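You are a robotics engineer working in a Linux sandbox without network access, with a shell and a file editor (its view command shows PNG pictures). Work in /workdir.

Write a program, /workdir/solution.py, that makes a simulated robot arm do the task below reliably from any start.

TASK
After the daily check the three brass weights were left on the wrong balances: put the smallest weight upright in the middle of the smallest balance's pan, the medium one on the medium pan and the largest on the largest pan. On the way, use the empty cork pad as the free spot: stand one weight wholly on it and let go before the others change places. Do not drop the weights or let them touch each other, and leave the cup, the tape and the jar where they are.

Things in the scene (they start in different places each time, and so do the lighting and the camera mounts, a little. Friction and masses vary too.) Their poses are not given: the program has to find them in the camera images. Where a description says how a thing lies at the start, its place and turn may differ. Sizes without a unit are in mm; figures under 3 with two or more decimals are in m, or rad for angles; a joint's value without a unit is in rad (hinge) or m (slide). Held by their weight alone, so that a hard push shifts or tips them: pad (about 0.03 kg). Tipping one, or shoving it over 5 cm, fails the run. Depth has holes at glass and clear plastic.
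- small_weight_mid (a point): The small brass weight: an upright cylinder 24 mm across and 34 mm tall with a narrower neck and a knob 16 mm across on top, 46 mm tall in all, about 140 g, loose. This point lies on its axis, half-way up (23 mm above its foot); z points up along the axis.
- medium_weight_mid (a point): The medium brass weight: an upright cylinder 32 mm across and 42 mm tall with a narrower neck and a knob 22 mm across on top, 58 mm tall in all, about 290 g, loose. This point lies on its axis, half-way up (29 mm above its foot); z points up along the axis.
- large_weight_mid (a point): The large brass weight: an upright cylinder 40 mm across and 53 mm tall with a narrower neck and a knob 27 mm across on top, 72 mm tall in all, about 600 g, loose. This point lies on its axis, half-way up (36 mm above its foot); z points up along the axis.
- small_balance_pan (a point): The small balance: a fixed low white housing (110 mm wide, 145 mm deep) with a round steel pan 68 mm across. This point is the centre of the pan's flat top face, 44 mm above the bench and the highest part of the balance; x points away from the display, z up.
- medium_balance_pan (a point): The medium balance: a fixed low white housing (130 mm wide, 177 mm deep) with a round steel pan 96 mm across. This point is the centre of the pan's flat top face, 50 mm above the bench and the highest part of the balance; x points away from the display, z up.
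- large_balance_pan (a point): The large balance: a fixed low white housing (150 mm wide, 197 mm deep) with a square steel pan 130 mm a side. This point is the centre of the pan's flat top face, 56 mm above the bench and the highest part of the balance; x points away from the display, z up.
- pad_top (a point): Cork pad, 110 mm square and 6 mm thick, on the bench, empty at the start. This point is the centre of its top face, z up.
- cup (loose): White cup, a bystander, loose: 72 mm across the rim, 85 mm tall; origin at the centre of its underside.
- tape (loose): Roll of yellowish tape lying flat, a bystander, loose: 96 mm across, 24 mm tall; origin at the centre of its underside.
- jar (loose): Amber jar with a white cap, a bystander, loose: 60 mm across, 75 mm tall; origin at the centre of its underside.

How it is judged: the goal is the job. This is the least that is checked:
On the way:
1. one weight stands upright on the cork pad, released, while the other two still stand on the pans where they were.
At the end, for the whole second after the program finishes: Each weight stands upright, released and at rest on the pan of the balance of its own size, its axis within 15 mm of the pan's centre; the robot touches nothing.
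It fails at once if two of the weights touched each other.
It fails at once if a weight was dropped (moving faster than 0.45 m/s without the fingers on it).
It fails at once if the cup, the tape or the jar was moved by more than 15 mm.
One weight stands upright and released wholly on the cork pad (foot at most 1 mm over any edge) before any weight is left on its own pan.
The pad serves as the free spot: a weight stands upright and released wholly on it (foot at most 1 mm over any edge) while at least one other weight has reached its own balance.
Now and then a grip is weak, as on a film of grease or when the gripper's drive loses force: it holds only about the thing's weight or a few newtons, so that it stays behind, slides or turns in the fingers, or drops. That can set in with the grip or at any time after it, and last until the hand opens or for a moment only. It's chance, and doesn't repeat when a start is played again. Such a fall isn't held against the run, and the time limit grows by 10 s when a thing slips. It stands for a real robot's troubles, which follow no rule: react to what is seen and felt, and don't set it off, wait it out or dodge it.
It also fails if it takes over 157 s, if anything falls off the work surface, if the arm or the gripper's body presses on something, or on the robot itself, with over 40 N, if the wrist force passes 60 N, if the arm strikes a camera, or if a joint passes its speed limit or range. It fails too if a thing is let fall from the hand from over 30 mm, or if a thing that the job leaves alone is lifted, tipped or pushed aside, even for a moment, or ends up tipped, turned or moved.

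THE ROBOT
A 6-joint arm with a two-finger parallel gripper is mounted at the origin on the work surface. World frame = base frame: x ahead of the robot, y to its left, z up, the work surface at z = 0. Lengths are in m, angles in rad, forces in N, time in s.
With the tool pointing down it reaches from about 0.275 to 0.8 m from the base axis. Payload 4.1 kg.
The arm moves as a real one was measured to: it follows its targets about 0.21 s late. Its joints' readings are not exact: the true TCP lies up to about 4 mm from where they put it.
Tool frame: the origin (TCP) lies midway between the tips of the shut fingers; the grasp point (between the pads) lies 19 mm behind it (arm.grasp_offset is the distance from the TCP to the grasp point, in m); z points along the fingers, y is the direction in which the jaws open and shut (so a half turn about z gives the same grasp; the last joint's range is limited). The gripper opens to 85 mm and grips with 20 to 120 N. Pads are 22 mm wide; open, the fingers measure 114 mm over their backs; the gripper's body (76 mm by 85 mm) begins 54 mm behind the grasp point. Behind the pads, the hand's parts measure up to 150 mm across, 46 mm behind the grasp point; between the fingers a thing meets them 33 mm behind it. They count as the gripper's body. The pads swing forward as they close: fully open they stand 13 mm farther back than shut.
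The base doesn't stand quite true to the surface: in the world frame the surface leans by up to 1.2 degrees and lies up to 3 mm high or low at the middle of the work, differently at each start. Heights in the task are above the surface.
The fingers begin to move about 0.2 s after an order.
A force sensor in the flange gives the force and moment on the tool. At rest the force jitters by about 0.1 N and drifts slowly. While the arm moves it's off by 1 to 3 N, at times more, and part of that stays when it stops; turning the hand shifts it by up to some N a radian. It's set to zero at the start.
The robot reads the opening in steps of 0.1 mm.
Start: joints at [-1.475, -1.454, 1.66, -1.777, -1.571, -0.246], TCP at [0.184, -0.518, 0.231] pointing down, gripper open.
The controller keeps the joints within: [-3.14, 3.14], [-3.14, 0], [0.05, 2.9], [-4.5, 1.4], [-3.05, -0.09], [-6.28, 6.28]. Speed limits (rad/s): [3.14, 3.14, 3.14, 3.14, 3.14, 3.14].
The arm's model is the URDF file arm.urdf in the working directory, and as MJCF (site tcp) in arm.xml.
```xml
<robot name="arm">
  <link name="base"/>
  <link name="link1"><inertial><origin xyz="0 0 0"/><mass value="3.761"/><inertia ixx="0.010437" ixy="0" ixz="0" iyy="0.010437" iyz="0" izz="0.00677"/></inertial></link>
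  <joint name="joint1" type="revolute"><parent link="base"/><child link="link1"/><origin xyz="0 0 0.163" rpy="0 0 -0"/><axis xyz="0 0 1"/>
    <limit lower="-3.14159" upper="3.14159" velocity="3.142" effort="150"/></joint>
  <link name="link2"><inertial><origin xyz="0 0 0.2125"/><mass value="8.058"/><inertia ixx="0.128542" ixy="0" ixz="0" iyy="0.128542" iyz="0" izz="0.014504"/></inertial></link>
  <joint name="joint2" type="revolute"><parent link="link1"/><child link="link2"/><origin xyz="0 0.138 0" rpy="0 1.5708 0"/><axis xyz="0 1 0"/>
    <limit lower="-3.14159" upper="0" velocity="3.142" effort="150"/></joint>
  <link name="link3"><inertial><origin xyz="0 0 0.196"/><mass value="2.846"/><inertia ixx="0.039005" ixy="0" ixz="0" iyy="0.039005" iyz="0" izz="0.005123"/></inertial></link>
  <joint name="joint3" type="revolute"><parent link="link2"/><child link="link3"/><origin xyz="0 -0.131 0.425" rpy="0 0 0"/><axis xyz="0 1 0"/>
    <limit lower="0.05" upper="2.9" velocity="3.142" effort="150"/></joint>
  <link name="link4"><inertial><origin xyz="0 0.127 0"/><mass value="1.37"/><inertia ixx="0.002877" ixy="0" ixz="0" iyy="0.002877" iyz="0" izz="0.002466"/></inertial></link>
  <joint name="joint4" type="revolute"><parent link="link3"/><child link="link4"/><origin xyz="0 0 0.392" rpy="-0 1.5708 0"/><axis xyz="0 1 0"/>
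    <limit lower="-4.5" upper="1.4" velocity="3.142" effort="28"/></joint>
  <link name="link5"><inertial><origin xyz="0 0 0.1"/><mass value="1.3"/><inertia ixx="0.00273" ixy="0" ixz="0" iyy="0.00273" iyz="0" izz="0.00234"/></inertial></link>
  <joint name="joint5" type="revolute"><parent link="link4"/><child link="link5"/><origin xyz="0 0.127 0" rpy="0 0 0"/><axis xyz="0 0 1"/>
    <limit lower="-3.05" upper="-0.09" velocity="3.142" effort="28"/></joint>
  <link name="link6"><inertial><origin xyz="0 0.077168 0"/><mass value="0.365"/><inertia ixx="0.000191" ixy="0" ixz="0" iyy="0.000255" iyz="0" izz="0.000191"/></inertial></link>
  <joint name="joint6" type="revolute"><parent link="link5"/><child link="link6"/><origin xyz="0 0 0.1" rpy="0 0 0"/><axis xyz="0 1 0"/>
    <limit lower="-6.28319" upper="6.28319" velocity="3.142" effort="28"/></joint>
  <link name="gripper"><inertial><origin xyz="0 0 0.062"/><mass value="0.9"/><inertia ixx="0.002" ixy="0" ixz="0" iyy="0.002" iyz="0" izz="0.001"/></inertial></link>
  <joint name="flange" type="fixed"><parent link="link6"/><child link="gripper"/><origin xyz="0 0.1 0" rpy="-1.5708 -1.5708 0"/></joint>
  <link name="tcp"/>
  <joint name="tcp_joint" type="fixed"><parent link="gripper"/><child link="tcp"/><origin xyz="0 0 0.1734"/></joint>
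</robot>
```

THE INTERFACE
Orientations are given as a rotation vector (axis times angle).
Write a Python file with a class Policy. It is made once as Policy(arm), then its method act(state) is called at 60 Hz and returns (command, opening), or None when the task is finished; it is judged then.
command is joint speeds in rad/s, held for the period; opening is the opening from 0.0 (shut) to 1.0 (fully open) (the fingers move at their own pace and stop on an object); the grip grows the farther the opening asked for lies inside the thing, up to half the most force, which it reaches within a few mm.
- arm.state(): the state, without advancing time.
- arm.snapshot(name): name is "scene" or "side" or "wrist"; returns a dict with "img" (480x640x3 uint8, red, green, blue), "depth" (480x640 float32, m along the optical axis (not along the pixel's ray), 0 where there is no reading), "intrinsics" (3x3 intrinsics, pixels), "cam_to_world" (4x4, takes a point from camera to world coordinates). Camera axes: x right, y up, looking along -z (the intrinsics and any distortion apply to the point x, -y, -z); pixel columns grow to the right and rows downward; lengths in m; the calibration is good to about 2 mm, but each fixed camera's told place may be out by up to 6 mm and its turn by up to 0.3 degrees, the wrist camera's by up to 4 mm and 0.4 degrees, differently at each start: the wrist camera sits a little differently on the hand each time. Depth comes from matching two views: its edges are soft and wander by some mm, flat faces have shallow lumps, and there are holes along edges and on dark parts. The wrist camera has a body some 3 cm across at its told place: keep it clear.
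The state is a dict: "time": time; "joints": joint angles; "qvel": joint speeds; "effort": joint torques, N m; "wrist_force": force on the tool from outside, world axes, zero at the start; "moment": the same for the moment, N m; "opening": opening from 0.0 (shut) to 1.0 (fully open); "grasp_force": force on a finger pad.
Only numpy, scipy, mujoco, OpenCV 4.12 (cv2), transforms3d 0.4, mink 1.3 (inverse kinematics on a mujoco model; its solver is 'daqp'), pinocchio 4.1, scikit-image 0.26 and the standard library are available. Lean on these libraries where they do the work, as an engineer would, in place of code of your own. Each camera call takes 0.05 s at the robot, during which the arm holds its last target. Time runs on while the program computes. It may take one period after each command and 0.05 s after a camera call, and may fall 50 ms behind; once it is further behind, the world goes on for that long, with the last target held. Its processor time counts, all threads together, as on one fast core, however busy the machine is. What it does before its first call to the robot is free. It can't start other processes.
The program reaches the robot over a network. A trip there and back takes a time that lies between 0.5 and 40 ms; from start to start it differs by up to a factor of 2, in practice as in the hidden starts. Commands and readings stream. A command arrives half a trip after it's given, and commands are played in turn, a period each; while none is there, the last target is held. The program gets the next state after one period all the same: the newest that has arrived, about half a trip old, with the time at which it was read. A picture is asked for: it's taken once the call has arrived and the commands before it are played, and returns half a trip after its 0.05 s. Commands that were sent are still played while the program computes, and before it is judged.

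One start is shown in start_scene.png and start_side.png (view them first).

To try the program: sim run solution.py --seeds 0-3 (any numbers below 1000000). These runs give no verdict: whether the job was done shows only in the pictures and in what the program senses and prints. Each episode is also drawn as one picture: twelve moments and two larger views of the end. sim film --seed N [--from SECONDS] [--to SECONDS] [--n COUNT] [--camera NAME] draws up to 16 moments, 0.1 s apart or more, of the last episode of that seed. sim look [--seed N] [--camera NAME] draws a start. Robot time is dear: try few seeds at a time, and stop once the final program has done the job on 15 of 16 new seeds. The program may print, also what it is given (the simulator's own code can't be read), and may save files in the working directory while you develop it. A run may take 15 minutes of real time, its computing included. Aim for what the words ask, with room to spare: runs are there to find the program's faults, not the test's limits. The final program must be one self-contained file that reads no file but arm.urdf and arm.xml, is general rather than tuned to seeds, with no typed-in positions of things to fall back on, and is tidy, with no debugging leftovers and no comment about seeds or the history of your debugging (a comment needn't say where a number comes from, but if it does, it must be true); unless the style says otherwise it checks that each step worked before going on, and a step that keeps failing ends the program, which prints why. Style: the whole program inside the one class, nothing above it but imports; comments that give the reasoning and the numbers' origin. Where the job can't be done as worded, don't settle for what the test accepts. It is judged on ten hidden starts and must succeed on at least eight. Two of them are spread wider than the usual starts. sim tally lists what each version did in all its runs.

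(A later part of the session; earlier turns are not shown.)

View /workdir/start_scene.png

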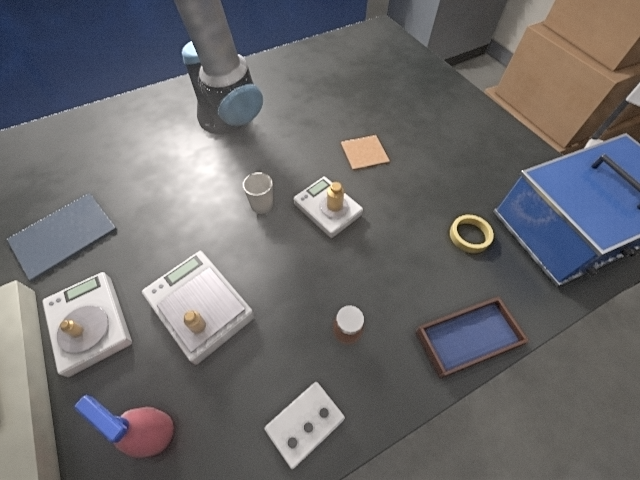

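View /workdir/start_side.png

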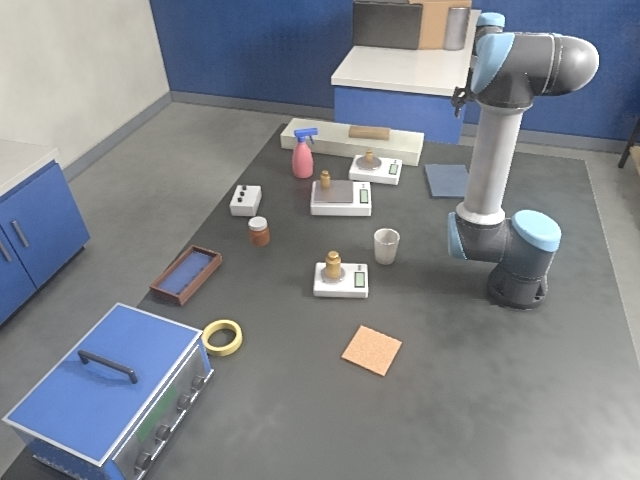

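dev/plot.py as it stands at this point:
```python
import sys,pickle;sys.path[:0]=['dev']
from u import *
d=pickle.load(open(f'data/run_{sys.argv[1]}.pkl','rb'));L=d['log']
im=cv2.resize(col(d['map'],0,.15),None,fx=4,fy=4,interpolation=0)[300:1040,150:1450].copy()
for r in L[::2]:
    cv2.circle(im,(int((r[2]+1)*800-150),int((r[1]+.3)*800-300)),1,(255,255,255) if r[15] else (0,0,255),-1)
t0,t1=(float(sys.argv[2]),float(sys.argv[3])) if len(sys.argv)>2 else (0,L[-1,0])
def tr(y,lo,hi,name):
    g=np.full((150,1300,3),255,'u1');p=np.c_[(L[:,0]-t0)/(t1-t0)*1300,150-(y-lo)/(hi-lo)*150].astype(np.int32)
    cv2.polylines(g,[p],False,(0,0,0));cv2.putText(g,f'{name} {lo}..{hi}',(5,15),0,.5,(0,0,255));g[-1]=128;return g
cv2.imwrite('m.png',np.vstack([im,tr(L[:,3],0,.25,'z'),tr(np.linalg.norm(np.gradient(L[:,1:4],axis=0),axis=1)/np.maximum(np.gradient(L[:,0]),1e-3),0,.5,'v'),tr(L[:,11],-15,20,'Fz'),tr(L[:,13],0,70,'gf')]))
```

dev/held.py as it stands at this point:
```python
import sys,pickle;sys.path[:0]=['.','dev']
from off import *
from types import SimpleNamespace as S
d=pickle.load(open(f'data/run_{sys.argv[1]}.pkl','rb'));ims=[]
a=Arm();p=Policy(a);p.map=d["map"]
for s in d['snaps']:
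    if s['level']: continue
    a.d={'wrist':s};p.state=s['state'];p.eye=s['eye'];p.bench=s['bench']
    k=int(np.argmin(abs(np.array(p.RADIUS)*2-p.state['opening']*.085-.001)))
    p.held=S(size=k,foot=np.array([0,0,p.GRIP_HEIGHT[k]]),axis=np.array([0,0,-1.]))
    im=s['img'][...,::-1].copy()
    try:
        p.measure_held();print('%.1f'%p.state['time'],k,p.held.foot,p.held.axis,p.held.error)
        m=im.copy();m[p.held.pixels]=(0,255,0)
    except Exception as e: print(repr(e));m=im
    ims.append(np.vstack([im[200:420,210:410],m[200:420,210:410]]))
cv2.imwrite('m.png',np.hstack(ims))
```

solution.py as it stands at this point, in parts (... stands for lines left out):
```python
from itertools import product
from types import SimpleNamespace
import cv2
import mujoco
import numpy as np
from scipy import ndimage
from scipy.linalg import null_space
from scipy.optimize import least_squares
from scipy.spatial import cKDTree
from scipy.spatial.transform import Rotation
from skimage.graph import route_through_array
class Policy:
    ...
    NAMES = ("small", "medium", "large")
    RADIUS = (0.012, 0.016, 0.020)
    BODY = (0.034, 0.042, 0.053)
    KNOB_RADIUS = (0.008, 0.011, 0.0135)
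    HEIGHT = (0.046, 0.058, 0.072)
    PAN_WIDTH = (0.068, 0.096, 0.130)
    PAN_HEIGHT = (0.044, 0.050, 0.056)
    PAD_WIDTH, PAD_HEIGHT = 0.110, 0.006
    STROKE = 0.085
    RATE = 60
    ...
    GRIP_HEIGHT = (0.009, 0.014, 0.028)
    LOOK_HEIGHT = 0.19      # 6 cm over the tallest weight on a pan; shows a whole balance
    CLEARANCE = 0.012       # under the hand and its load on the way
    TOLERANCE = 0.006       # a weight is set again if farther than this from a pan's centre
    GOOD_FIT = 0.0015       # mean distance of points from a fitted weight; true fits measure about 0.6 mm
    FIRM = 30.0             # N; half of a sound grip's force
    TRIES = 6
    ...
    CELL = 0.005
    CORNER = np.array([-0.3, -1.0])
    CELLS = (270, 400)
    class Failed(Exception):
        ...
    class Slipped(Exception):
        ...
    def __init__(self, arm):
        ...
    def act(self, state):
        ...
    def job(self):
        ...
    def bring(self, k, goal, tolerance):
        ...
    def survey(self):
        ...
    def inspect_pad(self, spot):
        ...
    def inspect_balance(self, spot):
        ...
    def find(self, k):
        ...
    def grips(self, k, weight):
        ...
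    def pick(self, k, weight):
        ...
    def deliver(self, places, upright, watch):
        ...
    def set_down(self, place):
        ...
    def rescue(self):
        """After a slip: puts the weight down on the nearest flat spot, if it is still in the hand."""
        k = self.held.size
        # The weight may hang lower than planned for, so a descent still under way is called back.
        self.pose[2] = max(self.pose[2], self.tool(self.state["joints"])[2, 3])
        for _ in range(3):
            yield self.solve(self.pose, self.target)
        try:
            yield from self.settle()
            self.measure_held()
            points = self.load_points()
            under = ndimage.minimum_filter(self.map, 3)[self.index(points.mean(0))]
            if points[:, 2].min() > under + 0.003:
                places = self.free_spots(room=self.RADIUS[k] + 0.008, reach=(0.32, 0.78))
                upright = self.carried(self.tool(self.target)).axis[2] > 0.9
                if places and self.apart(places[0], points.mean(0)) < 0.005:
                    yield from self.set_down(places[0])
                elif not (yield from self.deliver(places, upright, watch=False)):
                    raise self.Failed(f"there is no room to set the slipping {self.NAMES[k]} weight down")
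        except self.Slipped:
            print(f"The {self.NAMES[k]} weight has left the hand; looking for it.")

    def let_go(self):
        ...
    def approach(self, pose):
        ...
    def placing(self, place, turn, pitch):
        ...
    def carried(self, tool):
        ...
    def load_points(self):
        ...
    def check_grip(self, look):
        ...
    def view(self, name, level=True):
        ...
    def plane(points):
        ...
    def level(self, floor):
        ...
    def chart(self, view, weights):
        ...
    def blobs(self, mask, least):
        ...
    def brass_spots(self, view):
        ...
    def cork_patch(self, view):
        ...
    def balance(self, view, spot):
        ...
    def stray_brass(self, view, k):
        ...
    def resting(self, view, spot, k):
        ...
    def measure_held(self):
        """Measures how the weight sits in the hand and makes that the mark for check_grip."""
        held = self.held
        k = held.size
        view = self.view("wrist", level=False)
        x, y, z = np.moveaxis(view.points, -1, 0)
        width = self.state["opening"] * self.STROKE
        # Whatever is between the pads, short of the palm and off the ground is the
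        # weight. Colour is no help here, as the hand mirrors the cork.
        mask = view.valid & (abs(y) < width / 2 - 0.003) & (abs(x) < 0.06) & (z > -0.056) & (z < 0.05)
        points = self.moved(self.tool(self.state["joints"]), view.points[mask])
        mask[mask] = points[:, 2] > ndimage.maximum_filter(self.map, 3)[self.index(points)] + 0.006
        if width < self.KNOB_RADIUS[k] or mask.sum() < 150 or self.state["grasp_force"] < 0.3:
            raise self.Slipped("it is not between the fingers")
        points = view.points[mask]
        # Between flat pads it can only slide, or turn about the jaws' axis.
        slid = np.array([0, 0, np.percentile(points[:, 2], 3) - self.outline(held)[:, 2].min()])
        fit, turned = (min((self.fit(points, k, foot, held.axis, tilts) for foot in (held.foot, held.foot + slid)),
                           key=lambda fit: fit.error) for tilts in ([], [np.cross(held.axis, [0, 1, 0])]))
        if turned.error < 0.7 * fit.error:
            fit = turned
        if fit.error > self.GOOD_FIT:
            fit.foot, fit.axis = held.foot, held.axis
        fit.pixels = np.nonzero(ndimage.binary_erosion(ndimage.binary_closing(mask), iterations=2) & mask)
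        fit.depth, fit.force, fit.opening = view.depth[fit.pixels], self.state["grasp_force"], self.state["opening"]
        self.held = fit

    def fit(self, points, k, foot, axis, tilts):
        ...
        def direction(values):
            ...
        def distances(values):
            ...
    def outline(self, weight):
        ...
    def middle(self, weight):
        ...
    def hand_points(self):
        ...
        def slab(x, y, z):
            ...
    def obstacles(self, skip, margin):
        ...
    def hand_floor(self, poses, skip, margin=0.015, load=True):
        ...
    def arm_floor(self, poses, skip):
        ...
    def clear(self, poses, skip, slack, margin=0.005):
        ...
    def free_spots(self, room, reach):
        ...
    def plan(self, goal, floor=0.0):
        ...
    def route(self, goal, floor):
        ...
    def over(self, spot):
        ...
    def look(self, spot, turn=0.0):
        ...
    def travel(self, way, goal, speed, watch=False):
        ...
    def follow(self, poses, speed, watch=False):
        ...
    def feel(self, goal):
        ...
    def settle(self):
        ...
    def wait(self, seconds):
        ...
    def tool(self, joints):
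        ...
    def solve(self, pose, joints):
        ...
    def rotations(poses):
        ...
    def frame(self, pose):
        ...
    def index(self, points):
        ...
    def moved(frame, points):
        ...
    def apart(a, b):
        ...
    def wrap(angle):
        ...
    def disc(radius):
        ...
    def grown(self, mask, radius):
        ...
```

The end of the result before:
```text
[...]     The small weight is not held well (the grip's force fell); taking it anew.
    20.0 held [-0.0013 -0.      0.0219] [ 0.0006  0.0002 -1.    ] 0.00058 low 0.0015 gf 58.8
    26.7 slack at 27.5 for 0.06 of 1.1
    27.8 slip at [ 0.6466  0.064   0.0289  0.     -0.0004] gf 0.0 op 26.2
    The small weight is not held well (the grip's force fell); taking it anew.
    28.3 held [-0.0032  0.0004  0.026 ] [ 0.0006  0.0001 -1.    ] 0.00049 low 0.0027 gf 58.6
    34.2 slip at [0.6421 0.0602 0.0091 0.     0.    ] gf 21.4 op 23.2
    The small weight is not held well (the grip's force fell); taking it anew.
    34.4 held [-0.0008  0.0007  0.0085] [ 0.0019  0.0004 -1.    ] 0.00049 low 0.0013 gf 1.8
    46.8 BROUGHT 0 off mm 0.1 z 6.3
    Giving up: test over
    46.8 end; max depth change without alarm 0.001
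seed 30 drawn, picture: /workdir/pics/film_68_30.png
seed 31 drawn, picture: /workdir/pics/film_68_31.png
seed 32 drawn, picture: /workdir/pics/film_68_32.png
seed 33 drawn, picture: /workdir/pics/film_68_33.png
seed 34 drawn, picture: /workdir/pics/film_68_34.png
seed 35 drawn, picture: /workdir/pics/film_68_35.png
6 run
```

```bash
cd /workdir; python3 - <<'E'
import pickle,numpy as np
np.set_printoptions(precision=4,suppress=True,linewidth=200)
d=pickle.load(open('data/run_91021.pkl','rb'));L=d['log'];print(d['pans'],d['pad'])
for r in L[L[:,0]>15.3][::4]: print(r[[0,1,2,3,4,5,6,7,9,10,11,12,13]])
E
python3 dev/plot.py 91021 14 18; cp m.png a.png; python3 dev/held.py 91021; python3 -c "
import cv2,numpy as np
a=cv2.imread('a.png')[:740];b=cv2.imread('m.png');a[:440,:b.shape[1]]=b;cv2.imwrite('m.png',a)"
```

View /workdir/m.png

```text
{1: array([ 0.5232, -0.2853,  0.05  ]), 2: array([ 0.5596, -0.0525,  0.056 ]), 0: array([0.4776, 0.2848, 0.044 ])} [0.5555 0.1237 0.006 ]
[15.325   0.49    0.284   0.0838  0.5052  0.2689  0.0843  0.     -1.4177 -2.8288 -5.3436 38.1246 60.7439]
[15.3917  0.4943  0.2797  0.0838  0.5134  0.2604  0.0843  0.     -1.5803 -2.8726 -5.5174 38.1246 60.7457]
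[15.4583  0.4988  0.2751  0.0838  0.5213  0.2516  0.0843  0.     -1.9517 -0.3193 -7.1356 38.1246 60.7462]
[15.525   0.5045  0.2693  0.0838  0.5289  0.2425  0.0843  0.     -1.7706 -2.5675 -5.5996 38.1246 60.7467]
[15.6583  0.5181  0.2551  0.0842  0.5308  0.2402  0.0842  0.      6.0246 -4.8275 -4.9115 39.8455 11.3612]
[15.725   0.5227  0.2495  0.0839  0.5308  0.2402  0.0842  0.     -0.5147 -2.8571 -5.9147 37.198  59.4937]
[15.7917  0.5259  0.2455  0.0838  0.5308  0.2402  0.0842  0.     -0.1899 -2.8435 -5.9382 37.198  59.4981]
[15.8583  0.5279  0.2431  0.0837  0.5308  0.2402  0.0842  0.     -0.4404 -3.6009 -5.3816 37.198  59.5043]
[15.925   0.5291  0.2418  0.0837  0.5308  0.2402  0.0842  0.     -0.5028 -3.507  -5.789  37.198  59.5073]
[15.9917  0.5297  0.241   0.0837  0.5308  0.2402  0.0842  0.     -0.8099 -3.2827 -6.1253 37.198  59.5089]
[16.0583  0.53    0.2406  0.0837  0.5308  0.2402  0.0842  0.     -0.8577 -3.5137 -5.6877 37.198  59.5102]
[16.275   0.5303  0.2402  0.0837  0.5308  0.2402  0.0843  0.     -0.27   -3.0534 -5.8457 37.198  59.5112]
[16.3417  0.5304  0.2401  0.0837  0.5308  0.2402  0.085   0.     -0.6546 -2.9698 -5.5341 37.198  59.5116]
[16.4083  0.5304  0.2401  0.0838  0.5308  0.2402  0.0873  0.     -0.8611 -3.1856 -5.6581 37.198  59.5093]
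[16.475   0.5303  0.2401  0.0841  0.5308  0.2402  0.0902  0.     -1.1081 -2.9957 -6.0045 37.198  59.5065]
[16.5417  0.5303  0.2401  0.0852  0.5308  0.2402  0.0921  0.     -1.156  -2.4472 -6.18   37.198  59.5084]
[16.6083  0.5304  0.2401  0.0869  0.5308  0.2402  0.0926  0.     -0.6706 -3.1777 -5.6727 37.198  59.5137]
[16.675   0.5304  0.2401  0.0887  0.5308  0.2402  0.0926  0.      0.2044 -3.3286 -5.3613 37.198  59.5195]
[16.7417  0.5305  0.2402  0.0901  0.5312  0.24    0.0926  0.     -0.7544 -2.9679 -5.1219 37.198  59.5213]
[16.8083  0.5305  0.2401  0.091   0.5337  0.239   0.0925  0.     -0.2564 -3.1946 -5.5019 37.198  59.5219]
[16.875   0.5307  0.24    0.0915  0.5394  0.2368  0.0923  0.     -0.8427 -2.6271 -5.4662 37.198  59.5271]
[16.9417  0.5319  0.2396  0.0917  0.5464  0.2341  0.0923  0.     -1.1221 -2.4018 -5.9526 37.198  59.5323]
[17.0083  0.5348  0.2385  0.0918  0.5513  0.2321  0.0921  0.     -1.9608 -2.8858 -5.7991 37.198  59.5308]
[17.075   0.5391  0.2368  0.0918  0.5531  0.2314  0.0921  0.     -0.83   -2.551  -6.1554 37.198  59.5214]
[17.1417  0.5437  0.235   0.0918  0.5533  0.2313  0.0921  0.      0.0216 -3.3603 -6.1117 37.198  59.5188]
[17.2083  0.5474  0.2335  0.0917  0.5533  0.2313  0.0921  0.     -0.445  -3.75   -5.6279 37.198  59.5154]
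[17.275   0.5498  0.2325  0.0916  0.5533  0.2313  0.0913  0.     -0.1938 -3.6493 -5.5856 37.198  59.5169]
[17.3417  0.5512  0.2319  0.0915  0.5533  0.2313  0.0883  0.     -0.9804 -2.8115 -5.6738 37.198  59.5209]
[17.4083  0.552   0.2316  0.0911  0.5533  0.2313  0.0831  0.     -0.3895 -2.7573 -5.0753 37.198  59.5288]
[17.475   0.5525  0.2315  0.0898  0.5533  0.2313  0.0771  0.     -0.7274 -3.1037 -4.9175 37.198  59.5341]
[17.5417  0.5528  0.2314  0.087   0.5533  0.2313  0.0712  0.     -0.2758 -2.8418 -4.8262 37.198  59.5333]
[17.6083  0.5529  0.2313  0.0828  0.5533  0.2313  0.0653  0.      0.1755 -3.296  -4.5062 37.198  59.528 ]
[17.675   0.553   0.2313  0.078   0.5533  0.2313  0.0605  0.     -0.0238 -3.7474 -5.1184 37.198  59.527 ]
[17.7417  0.553   0.2313  0.0727  0.5533  0.2313  0.0582  0.     -0.924  -3.8856 -3.9332 37.198  59.7252]
[17.8083  0.5546  0.2315  0.0691  0.5533  0.2313  0.0577  0.      8.6163 -0.0022 20.4626 37.198  64.254 ]
13.8 2 [-0.0003 -0.      0.0283] [ 0.  0. -1.] 0.0005872065085876943
16.1 2 [0.0043 0.0005 0.0444] [ 0.  0. -1.] 0.0012749691578537504
```

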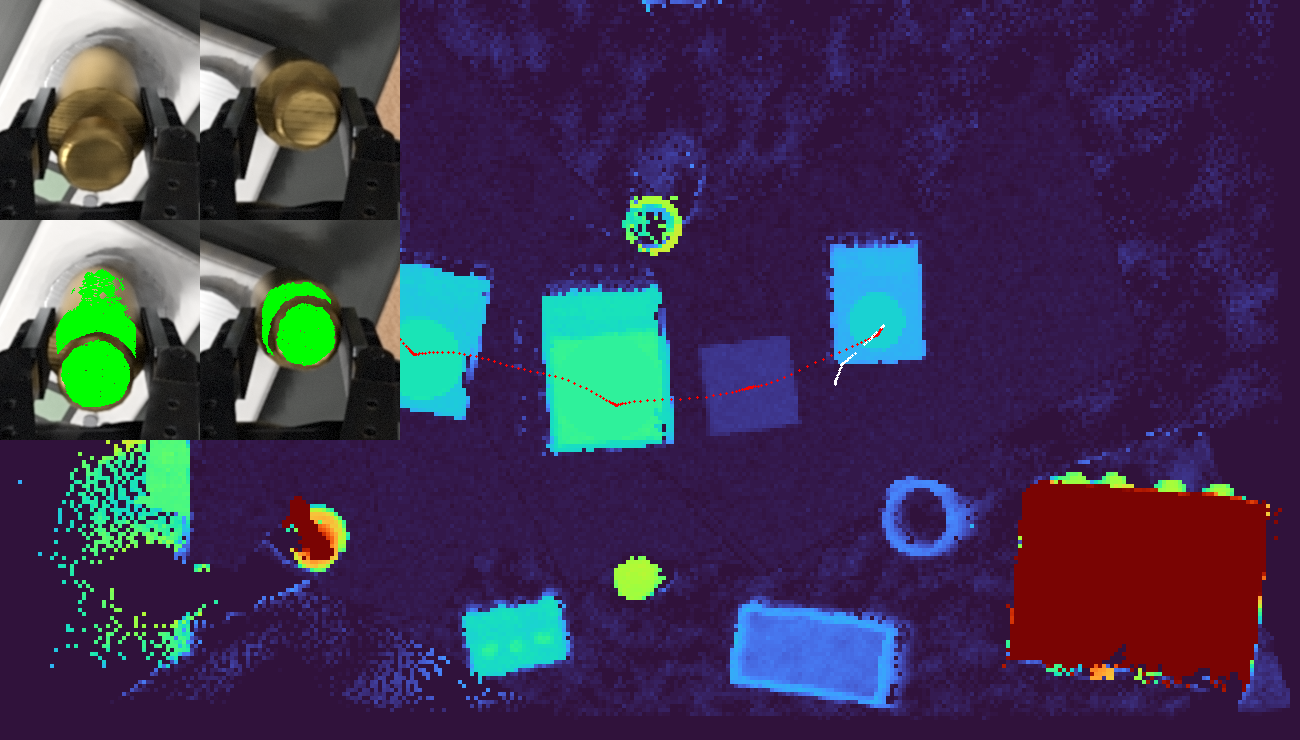

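```bash
cd /workdir; python3 - <<'E'
s=open('solution.py').read()
def between(a,b,new):
    global s
    i=s.index(a); j=s.index(b,i); s=s[:i]+new+s[j:]
def rep(a,b):
    global s
    assert s.count(a)==1,a
    s=s.replace(a,b)
between("            if points[:, 2].min() > under + 0.003:","        except self.Slipped:\n            print(f\"The {self.NAMES[k]} weight has left",'''            if points[:, 2].min() < under + 0.003:
                return      # it already rests on something
            # Straight down if that is flat; else to a spot with room to spare, as it may hang askew.
            for place in self.free_spots(room=self.RADIUS[k] + 0.008, reach=(0.3, 0.8))[:1]:
                if self.apart(place, points.mean(0)) < 0.005 \\
                        and self.clear(self.placing(place, *self.pose[3:])[None], k, slack=0.002):
                    yield from self.set_down(place)
                    return
            places = self.free_spots(room=self.RADIUS[k] + 0.025, reach=(0.33, 0.76))
            upright = self.carried(self.tool(self.target)).axis[2] > 0.9
            if not (yield from self.deliver(places, upright, watch=False)):
                raise self.Failed(f"there is no room to set the slipping {self.NAMES[k]} weight down")
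''')
rep("        # Between flat pads it can only slide, or turn about the jaws' axis.\n","        # It may have slid along the fingers, and is taken to have turned only if that fits clearly better.\n")
rep("([], [np.cross(held.axis, [0, 1, 0])])","([], null_space(held.axis[None]).T)")
open('solution.py','w').write(s)
E
python3 dev/held.py 91021; for k in 91325 94975 92219 92497; do python3 dev/held.py $k; done; cat solution.py
```

```text
13.8 2 [-0.0003 -0.      0.0283] [ 0.  0. -1.] 0.0005872065085876943
16.1 2 [-0.0043 -0.0098  0.0422] [ 0.1745  0.2307 -0.9572] 0.0005839296556886102
15.4 0 [ 0.0003 -0.0002  0.0079] [ 0.  0. -1.] 0.0004580473914679379
20.0 0 [ 0.0086 -0.0002  0.0213] [ 0.  0. -1.] 0.00047342615277993556
25.9 0 [ 0.0006 -0.0001  0.0073] [ 0.  0. -1.] 0.0004557419825124116
28.2 0 [ 0.0123 -0.0005  0.0264] [ 0.  0. -1.] 0.0004644193194236628
34.1 0 [ 0.     -0.0003  0.0072] [ 0.  0. -1.] 0.00045763870213366166
36.9 0 [ 0.0001 -0.0003  0.0072] [ 0.  0. -1.] 0.00040154894504148544
14.9 2 [-0.0004 -0.      0.0272] [ 0.  0. -1.] 0.0005341942138824129
17.7 0 [0.    0.    0.009] [ 0.  0. -1.] 0.0022191945820156486
23.3 2 [-0.0002  0.0001  0.0266] [ 0.  0. -1.] 0.0006791625924771
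25.0 2 [-0.0013 -0.      0.0391] [ 0.  0. -1.] 0.000585424378638543
26.7 2 [-0.0014 -0.      0.0391] [ 0.  0. -1.] 0.0005891522916301895
33.7 2 [-0.0008 -0.0002  0.0267] [ 0.  0. -1.] 0.0005887444101532507
36.6 2 [-0.0009 -0.0002  0.0267] [ 0.  0. -1.] 0.000561947944641582
13.8 0 [ 0.0001 -0.0004  0.008 ] [ 0.  0. -1.] 0.0004850153958535183
16.1 0 [ 0.0004 -0.0001  0.0186] [ 0.  0. -1.] 0.0005532176253282171
19.9 0 [ 0.0004 -0.0004  0.0185] [ 0.  0. -1.] 0.0006264690883166737
29.1 0 [ 0.0008 -0.0001  0.0074] [ 0.  0. -1.] 0.00048261046239155556
31.1 0 [ 0.0017 -0.0006  0.0307] [ 0.  0. -1.] 0.00045398103031209897
31.3 0 [ 0.0016 -0.      0.0306] [ 0.  0. -1.] 0.0004939355856475412
40.7 0 [ 0.0014 -0.0004  0.0075] [ 0.  0. -1.] 0.0004666204675439085
43.6 0 [ 0.0012 -0.0003  0.0075] [ 0.  0. -1.] 0.00047238313473038434
16.3 0 [ 0.0005 -0.0001  0.0086] [ 0.  0. -1.] 0.0004477238387218999
20.6 0 [ 0.0005 -0.      0.0087] [ 0.  0. -1.] 0.00046361652627579115
29.6 1 [-0.     -0.0001  0.0141] [ 0.  0. -1.] 0.0005098045724784896
33.6 1 [ 0.     -0.0003  0.0144] [ 0.  0. -1.] 0.0005219392911470585
42.9 2 [ 0.0002 -0.0005  0.0286] [ 0.  0. -1.] 0.0005747243562353184
47.1 2 [ 0.0002 -0.0005  0.0287] [ 0.  0. -1.] 0.000568657976652392
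56.0 0 [ 0.0004 -0.0001  0.0093] [ 0.  0. -1.] 0.00044322375816010514
63.1 0 [ 0.0002 -0.0001  0.0109] [ 0.  0. -1.] 0.00043739509438731804
from itertools import product
from types import SimpleNamespace

import cv2
import mujoco
import numpy as np
from scipy import ndimage
from scipy.linalg import null_space
from scipy.optimize import least_squares
from scipy.spatial import cKDTree
from scipy.spatial.transform import Rotation
from skimage.graph import route_through_array


class Policy:
    """Sorts three brass weights onto their own balances, by way of the cork pad.

    The fixed cameras give a rough layout and a height map; the wrist camera
    measures each pan and weight from above and watches the weight in the hand.
    Weights are carried low and around other things, so a failing grip does
    little harm, and are let go only once they are felt or seen to stand.
    Every move is repeated until a look from above confirms it.

    The job is a generator that yields one joint target per period. Positions
    are in the bench frame (the base frame, levelled so that the bench is z = 0).
    A pose is (x, y, z, turn, pitch) of the TCP: turn is the heading of the
    camera's side of the hand, counted from straight away from the base, and
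    pitch leans the hand that way about the jaws' axis, which stays level.
    """

    # Sizes from the task, small to large.
    NAMES = ("small", "medium", "large")
    RADIUS = (0.012, 0.016, 0.020)
    BODY = (0.034, 0.042, 0.053)
    KNOB_RADIUS = (0.008, 0.011, 0.0135)
    HEIGHT = (0.046, 0.058, 0.072)
    PAN_WIDTH = (0.068, 0.096, 0.130)
    PAN_HEIGHT = (0.044, 0.050, 0.056)
    PAD_WIDTH, PAD_HEIGHT = 0.110, 0.006
    STROKE = 0.085
    RATE = 60

    # TCP above a standing weight's foot: as deep a grip as keeps the tips 9 mm
    # off the pan and the knob 8 mm from the palm (52 mm behind the TCP).
    GRIP_HEIGHT = (0.009, 0.014, 0.028)
    LOOK_HEIGHT = 0.19      # 6 cm over the tallest weight on a pan; shows a whole balance
    CLEARANCE = 0.012       # under the hand and its load on the way
    TOLERANCE = 0.006       # a weight is set again if farther than this from a pan's centre
    GOOD_FIT = 0.0015       # mean distance of points from a fitted weight; true fits measure about 0.6 mm
    FIRM = 30.0             # N; half of a sound grip's force
    TRIES = 6

    # Height map: 5 mm cells over all that the arm can reach in front of it.
    CELL = 0.005
    CORNER = np.array([-0.3, -1.0])
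    CELLS = (270, 400)

    class Failed(Exception):
        """A step cannot be done; ends the program."""

    class Slipped(Exception):
        """The grip has weakened or the weight has moved in it."""

    def __init__(self, arm):
        self.arm = arm
        self.model = mujoco.MjModel.from_xml_path("arm.xml")
        self.data = mujoco.MjData(self.model)
        self.bench = np.eye(4)          # base frame -> bench frame
        self.eye = None                 # wrist camera -> tool frame
        self.map = np.zeros(self.CELLS)
        self.cells = self.CORNER + (np.stack(np.indices(self.CELLS), -1) + 0.5) * self.CELL
        self.pans = {}                  # size -> centre of the pan's top
        self.weights = {}               # size -> foot and axis, as last seen
        self.pad = None
        self.held = None                # the weight in the hand, in the tool frame
        self.state = self.target = self.pose = None
        self.opening = 1.0
        self.steps = self.job()

    def act(self, state):
        self.state = state
        if self.target is None:
            self.target = np.array(state["joints"])
        try:
            wanted = next(self.steps)
        except StopIteration:
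            return None
        except self.Failed as reason:
            print(f"Giving up: {reason}")
            return None
        speed = np.clip((wanted - self.target) * self.RATE, -2.5, 2.5)     # the limit is 3.14
        self.target = self.target + speed / self.RATE
        return speed, self.opening

    # ------------------------------------------------------------------ the job

    def job(self):
        yield from self.survey()
        on = {k: min(self.pans, key=lambda j: self.apart(self.pans[j], w.foot))
              for k, w in self.weights.items()}
        while wrong := [k for k in on if on[k] != k]:
            ready = [k for k in wrong if k not in on.values()]
            if ready:
                k = ready[0]
                yield from self.bring(k, self.pans[k], self.TOLERANCE)
                on[k] = k
            else:
                # No pan is free: park the weight for which the pad is the least detour.
                k = min(wrong, key=lambda j: self.apart(self.pans[on[j]], self.pad)
                        + self.apart(self.pad, self.pans[j])
                        - self.apart(self.pans[on[j]], self.pans[j]))
                yield from self.bring(k, self.pad, self.PAD_WIDTH / 2 - self.RADIUS[k] - 0.015)
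                on[k] = "pad"
        print("Done: each weight was seen upright in the middle of its own pan.")

    def bring(self, k, goal, tolerance):
        """Moves weight k until it is seen standing on the goal."""
        for tries in range(self.TRIES + 1):
            weight = yield from self.find(k)
            if weight.axis[2] > 0.99 and self.apart(weight.foot, goal) < tolerance:
                return
            if tries == self.TRIES:
                raise self.Failed(f"the {self.NAMES[k]} weight is not in place after {tries} tries")
            try:
                can_stand = yield from self.pick(k, weight)
                if not (can_stand and (yield from self.deliver([goal], True, watch=True))):
                    # This grip cannot reach the goal: put it in the open, to be taken better.
                    places = self.free_spots(room=0.07, reach=(0.42, 0.68))
                    if not (yield from self.deliver(places, can_stand, watch=True)):
                        raise self.Failed(f"there is no room to set the {self.NAMES[k]} weight down")
            except self.Slipped as sign:
                print(f"The {self.NAMES[k]} weight is not held well ({sign}); taking it anew.")
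                yield from self.rescue()
            yield from self.let_go()

    def survey(self):
        """Finds the pans, the weights and the pad, and charts what is around them."""
        told = self.arm.snapshot("wrist")["cam_to_world"]
        self.eye = np.linalg.inv(self.tool(self.target)) @ told
        self.level(self.view("scene").floor)
        tool = self.tool(self.target)
        heading = np.arctan2(tool[1, 0], tool[0, 0]) - np.arctan2(tool[1, 3], tool[0, 3])
        self.pose = np.r_[tool[:3, 3], heading, 0.0]

        spots, floor = [], []
        for _ in range(2):      # what the arm hides at first shows once it has moved
            views = self.view("scene"), self.view("side")
            stops = []
            for spot in self.brass_spots(views[0]) + self.brass_spots(views[1]):
                if all(self.apart(spot, other) > 0.08 for other in spots):
                    spots.append(spot)
                    stops.append((spot, self.inspect_balance))
            for view in views[::-1]:        # the scene camera is nearer, so it has the last word
                self.chart(view, spots)
            patch = min(map(self.cork_patch, views), key=lambda patch: abs(patch.width - self.PAD_WIDTH))
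            if self.pad is None and patch.width > 0:
                stops.append((patch.centre, self.inspect_pad))
            for spot, inspect in sorted(stops, key=lambda stop: np.arctan2(stop[0][1], stop[0][0])):
                view = yield from inspect(spot)
                self.chart(view, spots)
                floor.append(view.floor[self.apart(view.floor, spot) < 0.15])
            if len(self.pans) == len(self.weights) == 3 and self.pad is not None:
                # Heights as the wrist camera sees them share the arm's own errors, so they serve best.
                self.level(np.vstack(floor))
                return
        raise self.Failed(f"found {len(self.pans)} balances, {len(self.weights)} weights "
                          f"and {'no' if self.pad is None else 'the'} pad")

    def inspect_pad(self, spot):
        """Measures the pad near a spot; returns the last view."""
        for turn in (0.0, np.pi / 2):
            view = yield from self.look(spot, turn)
            patch = self.cork_patch(view)
            if abs(patch.width - self.PAD_WIDTH) < 0.02:
                self.pad = np.r_[patch.centre, self.PAD_HEIGHT]
                break
        return view

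    def inspect_balance(self, spot):
        """Measures the balance under a brass spot and the weight on it; returns the last view."""
        first = None
        for turn in (0.0, np.pi / 2, -np.pi / 4):
            view = yield from self.look(spot, turn)
            found, heading = self.balance(view, spot), self.tool(self.target)[:2, :2]
            if found and not self.pans:
                if first is None:
                    first = found.weight.foot[:2], heading
                    continue
                # The camera's mount is out by some mm. That error turns with the hand and
                # the weight does not, so two looks at the first weight reveal it.
                self.eye[:2, 3] += np.linalg.solve(first[1] - heading, found.weight.foot[:2] - first[0])
                view = self.view("wrist")
                found = self.balance(view, spot)
            if found:
                self.pans[found.size] = found.centre
                self.weights[found.weight.size] = found.weight
                break
        return view

    def find(self, k):
        """Looks at weight k from above, wherever it has got to, and returns how it rests."""
        spot, last = self.weights[k].foot, self.weights[k]
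        for _ in range(8):
            view = yield from self.look(spot)
            seen = self.stray_brass(view, k)
            if seen is None:
                # It has rolled out of view: swing the arm aside and ask the fixed cameras.
                aside = Rotation.from_euler("z", -0.7 * np.sign(spot[1])).apply(np.r_[spot[:2], 0])
                views = [(yield from self.look(aside)), self.view("scene"), self.view("side")]
                spot = next((p for v in views if (p := self.stray_brass(v, k)) is not None), spot)
                continue
            spot, weight = seen, self.resting(view, seen, k)
            if weight is None or self.apart(seen, self.over(seen)) + 0.04 < self.apart(seen, self.pose):
                continue
            # One that lies may still be rolling, so it must be seen twice in one place.
            if weight.axis[2] > 0.99 or self.apart(weight.foot, last.foot) < 0.002:
                self.weights[k] = weight
                self.chart(view, [self.middle(w) for w in self.weights.values()])
                return weight
            last = weight
            yield from self.wait(0.4)
        raise self.Failed(f"the {self.NAMES[k]} weight cannot be found at rest")

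    # ------------------------------------------------------------------ handling

    def grips(self, k, weight):
        """Ways to take a weight, best first: (pose, width held, whether it can then be stood up)."""
        width = 2 * self.RADIUS[k]
        if weight.axis[2] > 0.99:
            for turn in np.radians([0, 30, -30, 60, -60, 90, -90]):
                yield np.r_[weight.foot + [0, 0, self.GRIP_HEIGHT[k]], turn, 0], width, True
            return
        # A fallen one is taken with the hand leaning part of the way towards its
        # knob; leaning the rest of the way to the other side then stands it up.
        tilt = np.arccos(weight.axis[2])
        centre = weight.foot + weight.axis * self.BODY[k] / 2
        along = np.arctan2(weight.axis[1], weight.axis[0]) - np.arctan2(centre[1], centre[0])
        sides = sorted([(self.wrap(along), 1), (self.wrap(along + np.pi), -1)], key=lambda s: abs(s[0]))
        for share, (turn, sign) in product((0.5, 0.4, 0.6), sides):
            pose = np.r_[centre, turn, sign * share * tilt]
            pose[:3] += self.frame(pose)[:3, 2] * (0.004 if k == 0 else 0.006)
            yield pose, width, True
        # With no room to lean, it is taken from above, by its sides or else by its
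        # ends, off-centre if need be, and first laid in the open.
        for shift, (turn, _) in product((0, -0.25, 0.25, -0.5, 0.5), sides):
            yield np.r_[centre + weight.axis * shift * self.BODY[k] - [0, 0, 0.006], turn, 0], width, tilt < 0.9
        across = np.cross(weight.axis, [0, 0, 1]) * self.KNOB_RADIUS[k]
        for shift, turn in product((0, -0.8, 0.8), self.wrap(along + np.array([1, -1]) * np.pi / 2)):
            yield np.r_[self.middle(weight) + across * shift - [0, 0, 0.004], turn, 0], self.HEIGHT[k], False

    def pick(self, k, weight):
        """Takes weight k and lifts it just clear. Returns whether this grip can stand it up."""
< truncated lines 284-659 >
...along = offsets @ direction(values)
            out = np.sqrt(np.maximum((offsets ** 2).sum(1) - along ** 2, 0))
            parts = []
            for radius, length in ((self.RADIUS[k], self.BODY[k]), (self.KNOB_RADIUS[k], self.HEIGHT[k])):
                beyond = np.array([out - radius, abs(along - length / 2) - length / 2])
                parts.append(np.hypot(*np.maximum(beyond, 0)) + np.minimum(beyond.max(0), 0))
            return np.minimum(*parts)

        result = least_squares(distances, np.r_[foot, np.zeros(len(tilts))], loss="soft_l1", f_scale=0.001,
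                               x_scale=[0.03] * 3 + [1.0] * len(tilts), max_nfev=30)
        return SimpleNamespace(size=k, foot=result.x[:3], axis=direction(result.x), error=abs(result.fun).mean())

    # ------------------------------------------------------------------ planning

    def outline(self, weight):
        """Points round a weight's body at four levels, and round the top of its knob."""
        k = weight.size
        angles = np.arange(12) * np.pi / 6
        ring = np.c_[np.cos(angles), np.sin(angles)] @ null_space(weight.axis[None]).T
        rings = [(self.RADIUS[k], h) for h in np.linspace(0, self.BODY[k], 4)] + [(self.KNOB_RADIUS[k], self.HEIGHT[k])]
        return np.vstack([weight.foot + ring * radius + weight.axis * h for radius, h in rings])

    def middle(self, weight):
        return weight.foot + weight.axis * self.HEIGHT[weight.size] / 2

    def hand_points(self):
        """The hand's outline in the tool frame, from the task's measures, about every 15 mm."""
        def slab(x, y, z):
            return np.stack(np.meshgrid(*[np.linspace(a, b, int(np.ceil((b - a) / 0.015)) + 1)
                                          for a, b in (x, y, (z, z))]), -1).reshape(-1, 3)

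        half = max(self.opening, self.state["opening"] if self.held else 0) * self.STROKE / 2
        finger = np.vstack([slab((-0.011, 0.011), (half, half + 0.008), 0.0),
                            slab((-0.011, 0.011), (half, half + 0.015), -0.02),
                            slab((-0.014, 0.014), (half, half + 0.028), -0.04),
                            slab((-0.02, 0.02), (0.0, 0.075), -0.058)])
        camera = slab((-0.02, 0.02), (-0.02, 0.02), 0.02) + self.eye[:3, 3]
        return np.vstack([finger, finger * [1, -1, 1], slab((-0.04, 0.04), (-0.043, 0.043), -0.073),
                          camera, camera - [0, 0, 0.04]])

    def obstacles(self, skip, margin):
        """The height map with the weights (but one) put in, and everything widened by a margin."""
        heights = self.map.copy()
        for k, weight in self.weights.items():
            if k != skip:
                under = self.apart(self.cells, self.middle(weight)) < self.RADIUS[k] + 0.005
                heights[under] = np.maximum(heights[under], self.outline(weight)[:, 2].max())
        return cv2.dilate(heights, self.disc(round(margin / self.CELL)))

    def hand_floor(self, poses, skip, margin=0.015, load=True):
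        """For each pose, the TCP height at which the hand or its load would meet something."""
        points = self.hand_points()
        if load and self.held:
            points = np.vstack([points, self.outline(self.held)])
        offsets = points @ self.rotations(poses).transpose(0, 2, 1)
        under = self.obstacles(skip, margin)[self.index(offsets[..., :2] + poses[:, None, :2])]
        return (under - offsets[..., 2]).max(1)

    def arm_floor(self, poses, skip):
        """The same for the arm's wrist, going through the poses in turn; infinite if it cannot."""
        bulk = 0.07         # allowed for the housing round each wrist joint
        heights = self.obstacles(skip, bulk) + bulk
        joints = self.solve((self.pose + poses[0]) / 2, self.target)
        floors = np.full(len(poses), np.inf)
        for i, pose in enumerate(poses):
            joints = self.solve(pose, joints)
            # Away from the joints' ends, the stretched elbow and the wrist's singular poses.
            if abs(self.tool(joints) - self.frame(pose)).max() > 0.001 or not (
                    0.3 < joints[2] < 2.8 and -4.3 < joints[3] < 1.2 and -2.8 < joints[4] < -0.35
                    and abs(joints[5]) < 6.0 and abs(joints[0]) < 3.0):
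                break
            wrist = self.moved(self.bench, self.data.xpos[4:7])
            floors[i] = pose[2] + (heights[self.index(wrist)] - wrist[:, 2]).max()
        return floors

    def clear(self, poses, skip, slack, margin=0.005):
        """Whether the hand and the arm can take these poses, the hand reaching at most slack into the map."""
        return (self.hand_floor(poses, skip, margin, load=False) < poses[:, 2] + slack).all() \
            and (self.arm_floor(poses, skip) < poses[:, 2]).all()

    def free_spots(self, room, reach):
        """Some flat spots for the held weight, nearest first, with room round them and far from the others."""
        k, here = self.held.size, self.load_points().mean(0)
        heights = ndimage.median_filter(self.obstacles(k, 0), 3)
        disc = self.disc(round(room / self.CELL))
        distance = np.linalg.norm(self.cells, axis=-1)
        good = (cv2.dilate(heights, disc) - cv2.erode(heights, disc) < 0.005) & (heights < 0.06)
        good &= (distance > reach[0]) & (distance < reach[1])
        for j, other in self.weights.items():
            if j != k:
                good &= self.apart(self.cells, other.foot) > 0.12
        places, chosen = np.c_[self.cells[good], heights[good]], []
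        while len(places) and len(chosen) < 12:
            chosen.append(places[np.argmin(self.apart(places, here))])
            places = places[self.apart(places, chosen[-1]) > room]
        return chosen

    def plan(self, goal, floor=0.0):
        """Poses from over here to over a goal, as low as is clear but not below the floor; or None."""
        skip = self.held.size if self.held else None
        near = self.apart(goal, self.pose) < 0.05
        line = np.linspace(self.pose[:2], goal[:2], 20) if near else self.route(goal, floor)
        way = np.linspace(self.pose, goal, len(line))
        way[:, :2] = line
        needed = np.maximum(self.hand_floor(way, skip), self.arm_floor(way, skip)) + self.CLEARANCE
        needed = np.maximum(needed, floor)
        needed[[0, -1]] = np.maximum(needed[[0, -1]], way[[0, -1], 2])
        if np.isinf(needed).any():
            return None
        # Climbs start early, at 45 degrees if there is the length for it, and are rounded off upwards.
        along = np.r_[0, np.cumsum(np.linalg.norm(np.diff(way, axis=0) * [1, 1, 0, 0.05, 0.05], axis=1))]
        slope = max(1.0, abs(needed[-1] - needed[0]) / (along[-1] + 1e-6))
        needed = (needed - slope * abs(along[:, None] - along)).max(1)
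        way[:, 2] = ndimage.uniform_filter1d(ndimage.maximum_filter1d(needed, 5, mode="nearest"), 5, mode="nearest")
        return way

    def route(self, goal, floor):
        """A smooth line from here to the goal that stays where the hand can keep low."""
        skip = self.held.size if self.held else None
        cells = self.cells[::3, ::3]
        reach = np.linalg.norm(cells, axis=-1)
        inside = (reach > 0.28) & (reach < 0.81)
        poses = np.tile((self.pose + goal) / 2, (inside.sum(), 1))
        poses[:, :2] = cells[inside]
        cost = np.full(reach.shape, 1000.0)
        cost[inside] = 1 + 30 * np.maximum(self.hand_floor(poses, skip) - floor, 0)
        cost += 5 * ((reach < 0.33) | (reach > 0.76 - 0.12 * abs(goal[4])))     # leaning takes up reach
        if self.held:
            # Should the weight fall, it is to fall on open bench, far from the other two.
            things = (self.obstacles(skip, 0) > 0.015).astype(float)
            cost += 6 * ndimage.gaussian_filter(things, 0.03 / self.CELL)[::3, ::3]
            for k, other in self.weights.items():
                if k != skip:
                    cost += 20 * np.exp(-(self.apart(cells, other.foot) / 0.09) ** 2)
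        ends = [np.array(self.index(p)) // 3 for p in (self.pose, goal)]
        line = cells[tuple(np.transpose(route_through_array(cost, *ends)[0]))]
        line = np.vstack([self.pose[:2], line[1:-1], goal[:2]])
        # Mirrored about its ends, the line keeps them when it is smoothed.
        padded = np.pad(line, ((12, 12), (0, 0)), mode="reflect", reflect_type="odd")
        line = ndimage.gaussian_filter1d(padded, 2.0, axis=0)[12:-12]
        steps = np.linspace(0, len(line) - 1, max(3 * len(line), 12))
        return np.column_stack([np.interp(steps, np.arange(len(line)), column) for column in line.T])

    # ------------------------------------------------------------------ moving

    def over(self, spot):
        """The nearest point to a spot that the raised hand reaches with ease."""
        reach = np.hypot(*spot[:2])
        return spot[:2] * np.clip(reach, 0.33, 0.75) / reach

    def look(self, spot, turn=0.0):
        """Takes the open hand over a spot and returns the wrist camera's view."""
        self.opening = 1.0
        goal = np.r_[self.over(spot), self.LOOK_HEIGHT, turn, 0.0]
        way = self.plan(goal, self.LOOK_HEIGHT)
        if way is None:
            raise self.Failed("the arm cannot get over what it is to look at")
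        yield from self.travel(way, way[-1], 0.4)
        yield from self.settle()
        return self.view("wrist")

    def travel(self, way, goal, speed, watch=False):
        """Rises to a planned way, follows it and sinks to the goal."""
        if way[0, 2] > self.pose[2] + 0.005:
            yield from self.follow(way[:1], speed, watch=watch)
        if way[-1, 2] > goal[2] + 0.005:
            yield from self.follow(way[1:], speed, watch=watch)
            yield from self.follow([goal], speed / 2, watch=watch)
        else:
            yield from self.follow(np.vstack([way[1:-1], goal]), speed, watch=watch)

    def follow(self, poses, speed, watch=False):
        """Moves through poses, starting and stopping gently. With watch, it stops on a slip."""
        way = np.vstack([self.pose, poses])
        steps = np.diff(way, axis=0)
        turning = 0.9 if self.held or abs(way[:, 4]).max() > 0.2 else 1.5
        times = np.max([np.linalg.norm(steps[:, :3], axis=1) / speed,
                        abs(steps[:, 3]) / turning, abs(steps[:, 4]) / 0.8], axis=0)
        times = np.r_[0, np.cumsum(times + 1e-9)]
        if times[-1] < 0.002:
            return
        ramp = np.hanning(int(self.RATE * (0.25 + 0.8 * speed)))
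        pace = np.convolve(np.ones(int(np.ceil(times[-1] * self.RATE))), ramp)
        force = np.array(self.state["wrist_force"])
        for tick, time in enumerate(np.cumsum(pace) / pace.sum() * times[-1]):
            self.pose = np.array([np.interp(time, times, column) for column in way.T])
            yield self.solve(self.pose, self.target)
            if watch:
                self.check_grip(look=tick % 20 == 19)
            # Carrying and turning shift the reading by up to about 15 N; the limit is 60.
            if np.linalg.norm(self.state["wrist_force"] - force) > 35:
                raise self.Failed("the hand ran into something")

    def feel(self, goal):
        """Creeps towards a pose until the bench pushes back; returns whether it did."""
        yield from self.settle()
        readings = []
        for _ in range(6):
            yield self.target
            readings.append(self.state["wrist_force"][2])
        rest = np.mean(readings)
        # At 5 mm/s the arm's lag adds 1 mm after the touch, about 12 N at the stiffness measured.
        count = int(np.linalg.norm((goal - self.pose)[:3]) / 0.005 * self.RATE) + 2
        for pose in np.vstack([np.linspace(self.pose, goal, count), [goal] * 15]):
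            self.pose = pose
            yield self.solve(pose, self.target)
            readings.append(self.state["wrist_force"][2])
            if np.mean(readings[-3:]) > rest + 2.0:
                return True
        return False

    def settle(self):
        """Waits for the arm, which runs 0.21 s behind its target, to come to rest."""
        yield from self.wait(0.2)
        for _ in range(self.RATE):
            if abs(self.state["qvel"]).max() < 0.008:
                return
            yield self.target

    def wait(self, seconds):
        for _ in range(round(seconds * self.RATE)):
            yield self.target

    # ------------------------------------------------------------------ geometry

    def tool(self, joints):
        """The tool frame for these joint angles (and the model is left in that posture)."""
        self.data.qpos[:] = joints
        mujoco.mj_kinematics(self.model, self.data)
        frame = np.eye(4)
        frame[:3, :3], frame[:3, 3] = self.data.site_xmat[0].reshape(3, 3), self.data.site_xpos[0]
        return self.bench @ frame

    def solve(self, pose, joints):
        """Joint angles for a pose, by damped Newton steps from nearby ones."""
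        goal, jacobian = self.frame(pose), np.zeros((6, 6))
        for _ in range(12):
            tool = self.tool(joints)
            error = np.array([goal[:3, 3] - tool[:3, 3],
                              Rotation.from_matrix(goal[:3, :3] @ tool[:3, :3].T).as_rotvec()])
            if abs(error).max() < 1e-5:
                break
            mujoco.mj_comPos(self.model, self.data)
            mujoco.mj_jacSite(self.model, self.data, jacobian[:3], jacobian[3:], 0)
            change = np.linalg.solve(jacobian.T @ jacobian + 1e-5 * np.eye(6),
                                     jacobian.T @ (error @ self.bench[:3, :3]).ravel())
            joints = joints + np.clip(change, -0.3, 0.3)
        return joints

    @staticmethod
    def rotations(poses):
        headings = np.arctan2(poses[:, 1], poses[:, 0]) + poses[:, 3]
        return Rotation.from_euler("ZYX", np.c_[headings, poses[:, 4], np.full(len(poses), np.pi)]).as_matrix()

    def frame(self, pose):
        frame = np.eye(4)
        frame[:3, :3], frame[:3, 3] = self.rotations(pose[None])[0], pose[:3]
        return frame

    def index(self, points):
        """The map cells under points; what is off the map goes to its border."""
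        cells = ((points[..., :2] - self.CORNER) / self.CELL).astype(int)
        return np.clip(cells[..., 0], 0, self.CELLS[0] - 1), np.clip(cells[..., 1], 0, self.CELLS[1] - 1)

    @staticmethod
    def moved(frame, points):
        return points @ frame[:3, :3].T + frame[:3, 3]

    @staticmethod
    def apart(a, b):
        """Distance as seen from above."""
        offset = np.asarray(a)[..., :2] - np.asarray(b)[..., :2]
        return np.hypot(offset[..., 0], offset[..., 1])

    @staticmethod
    def wrap(angle):
        return (angle + np.pi) % (2 * np.pi) - np.pi

    @staticmethod
    def disc(radius):
        return cv2.getStructuringElement(cv2.MORPH_ELLIPSE, (2 * radius + 1, 2 * radius + 1))

    def grown(self, mask, radius):
        return cv2.dilate(mask.astype(np.uint8), self.disc(radius)) > 0
```

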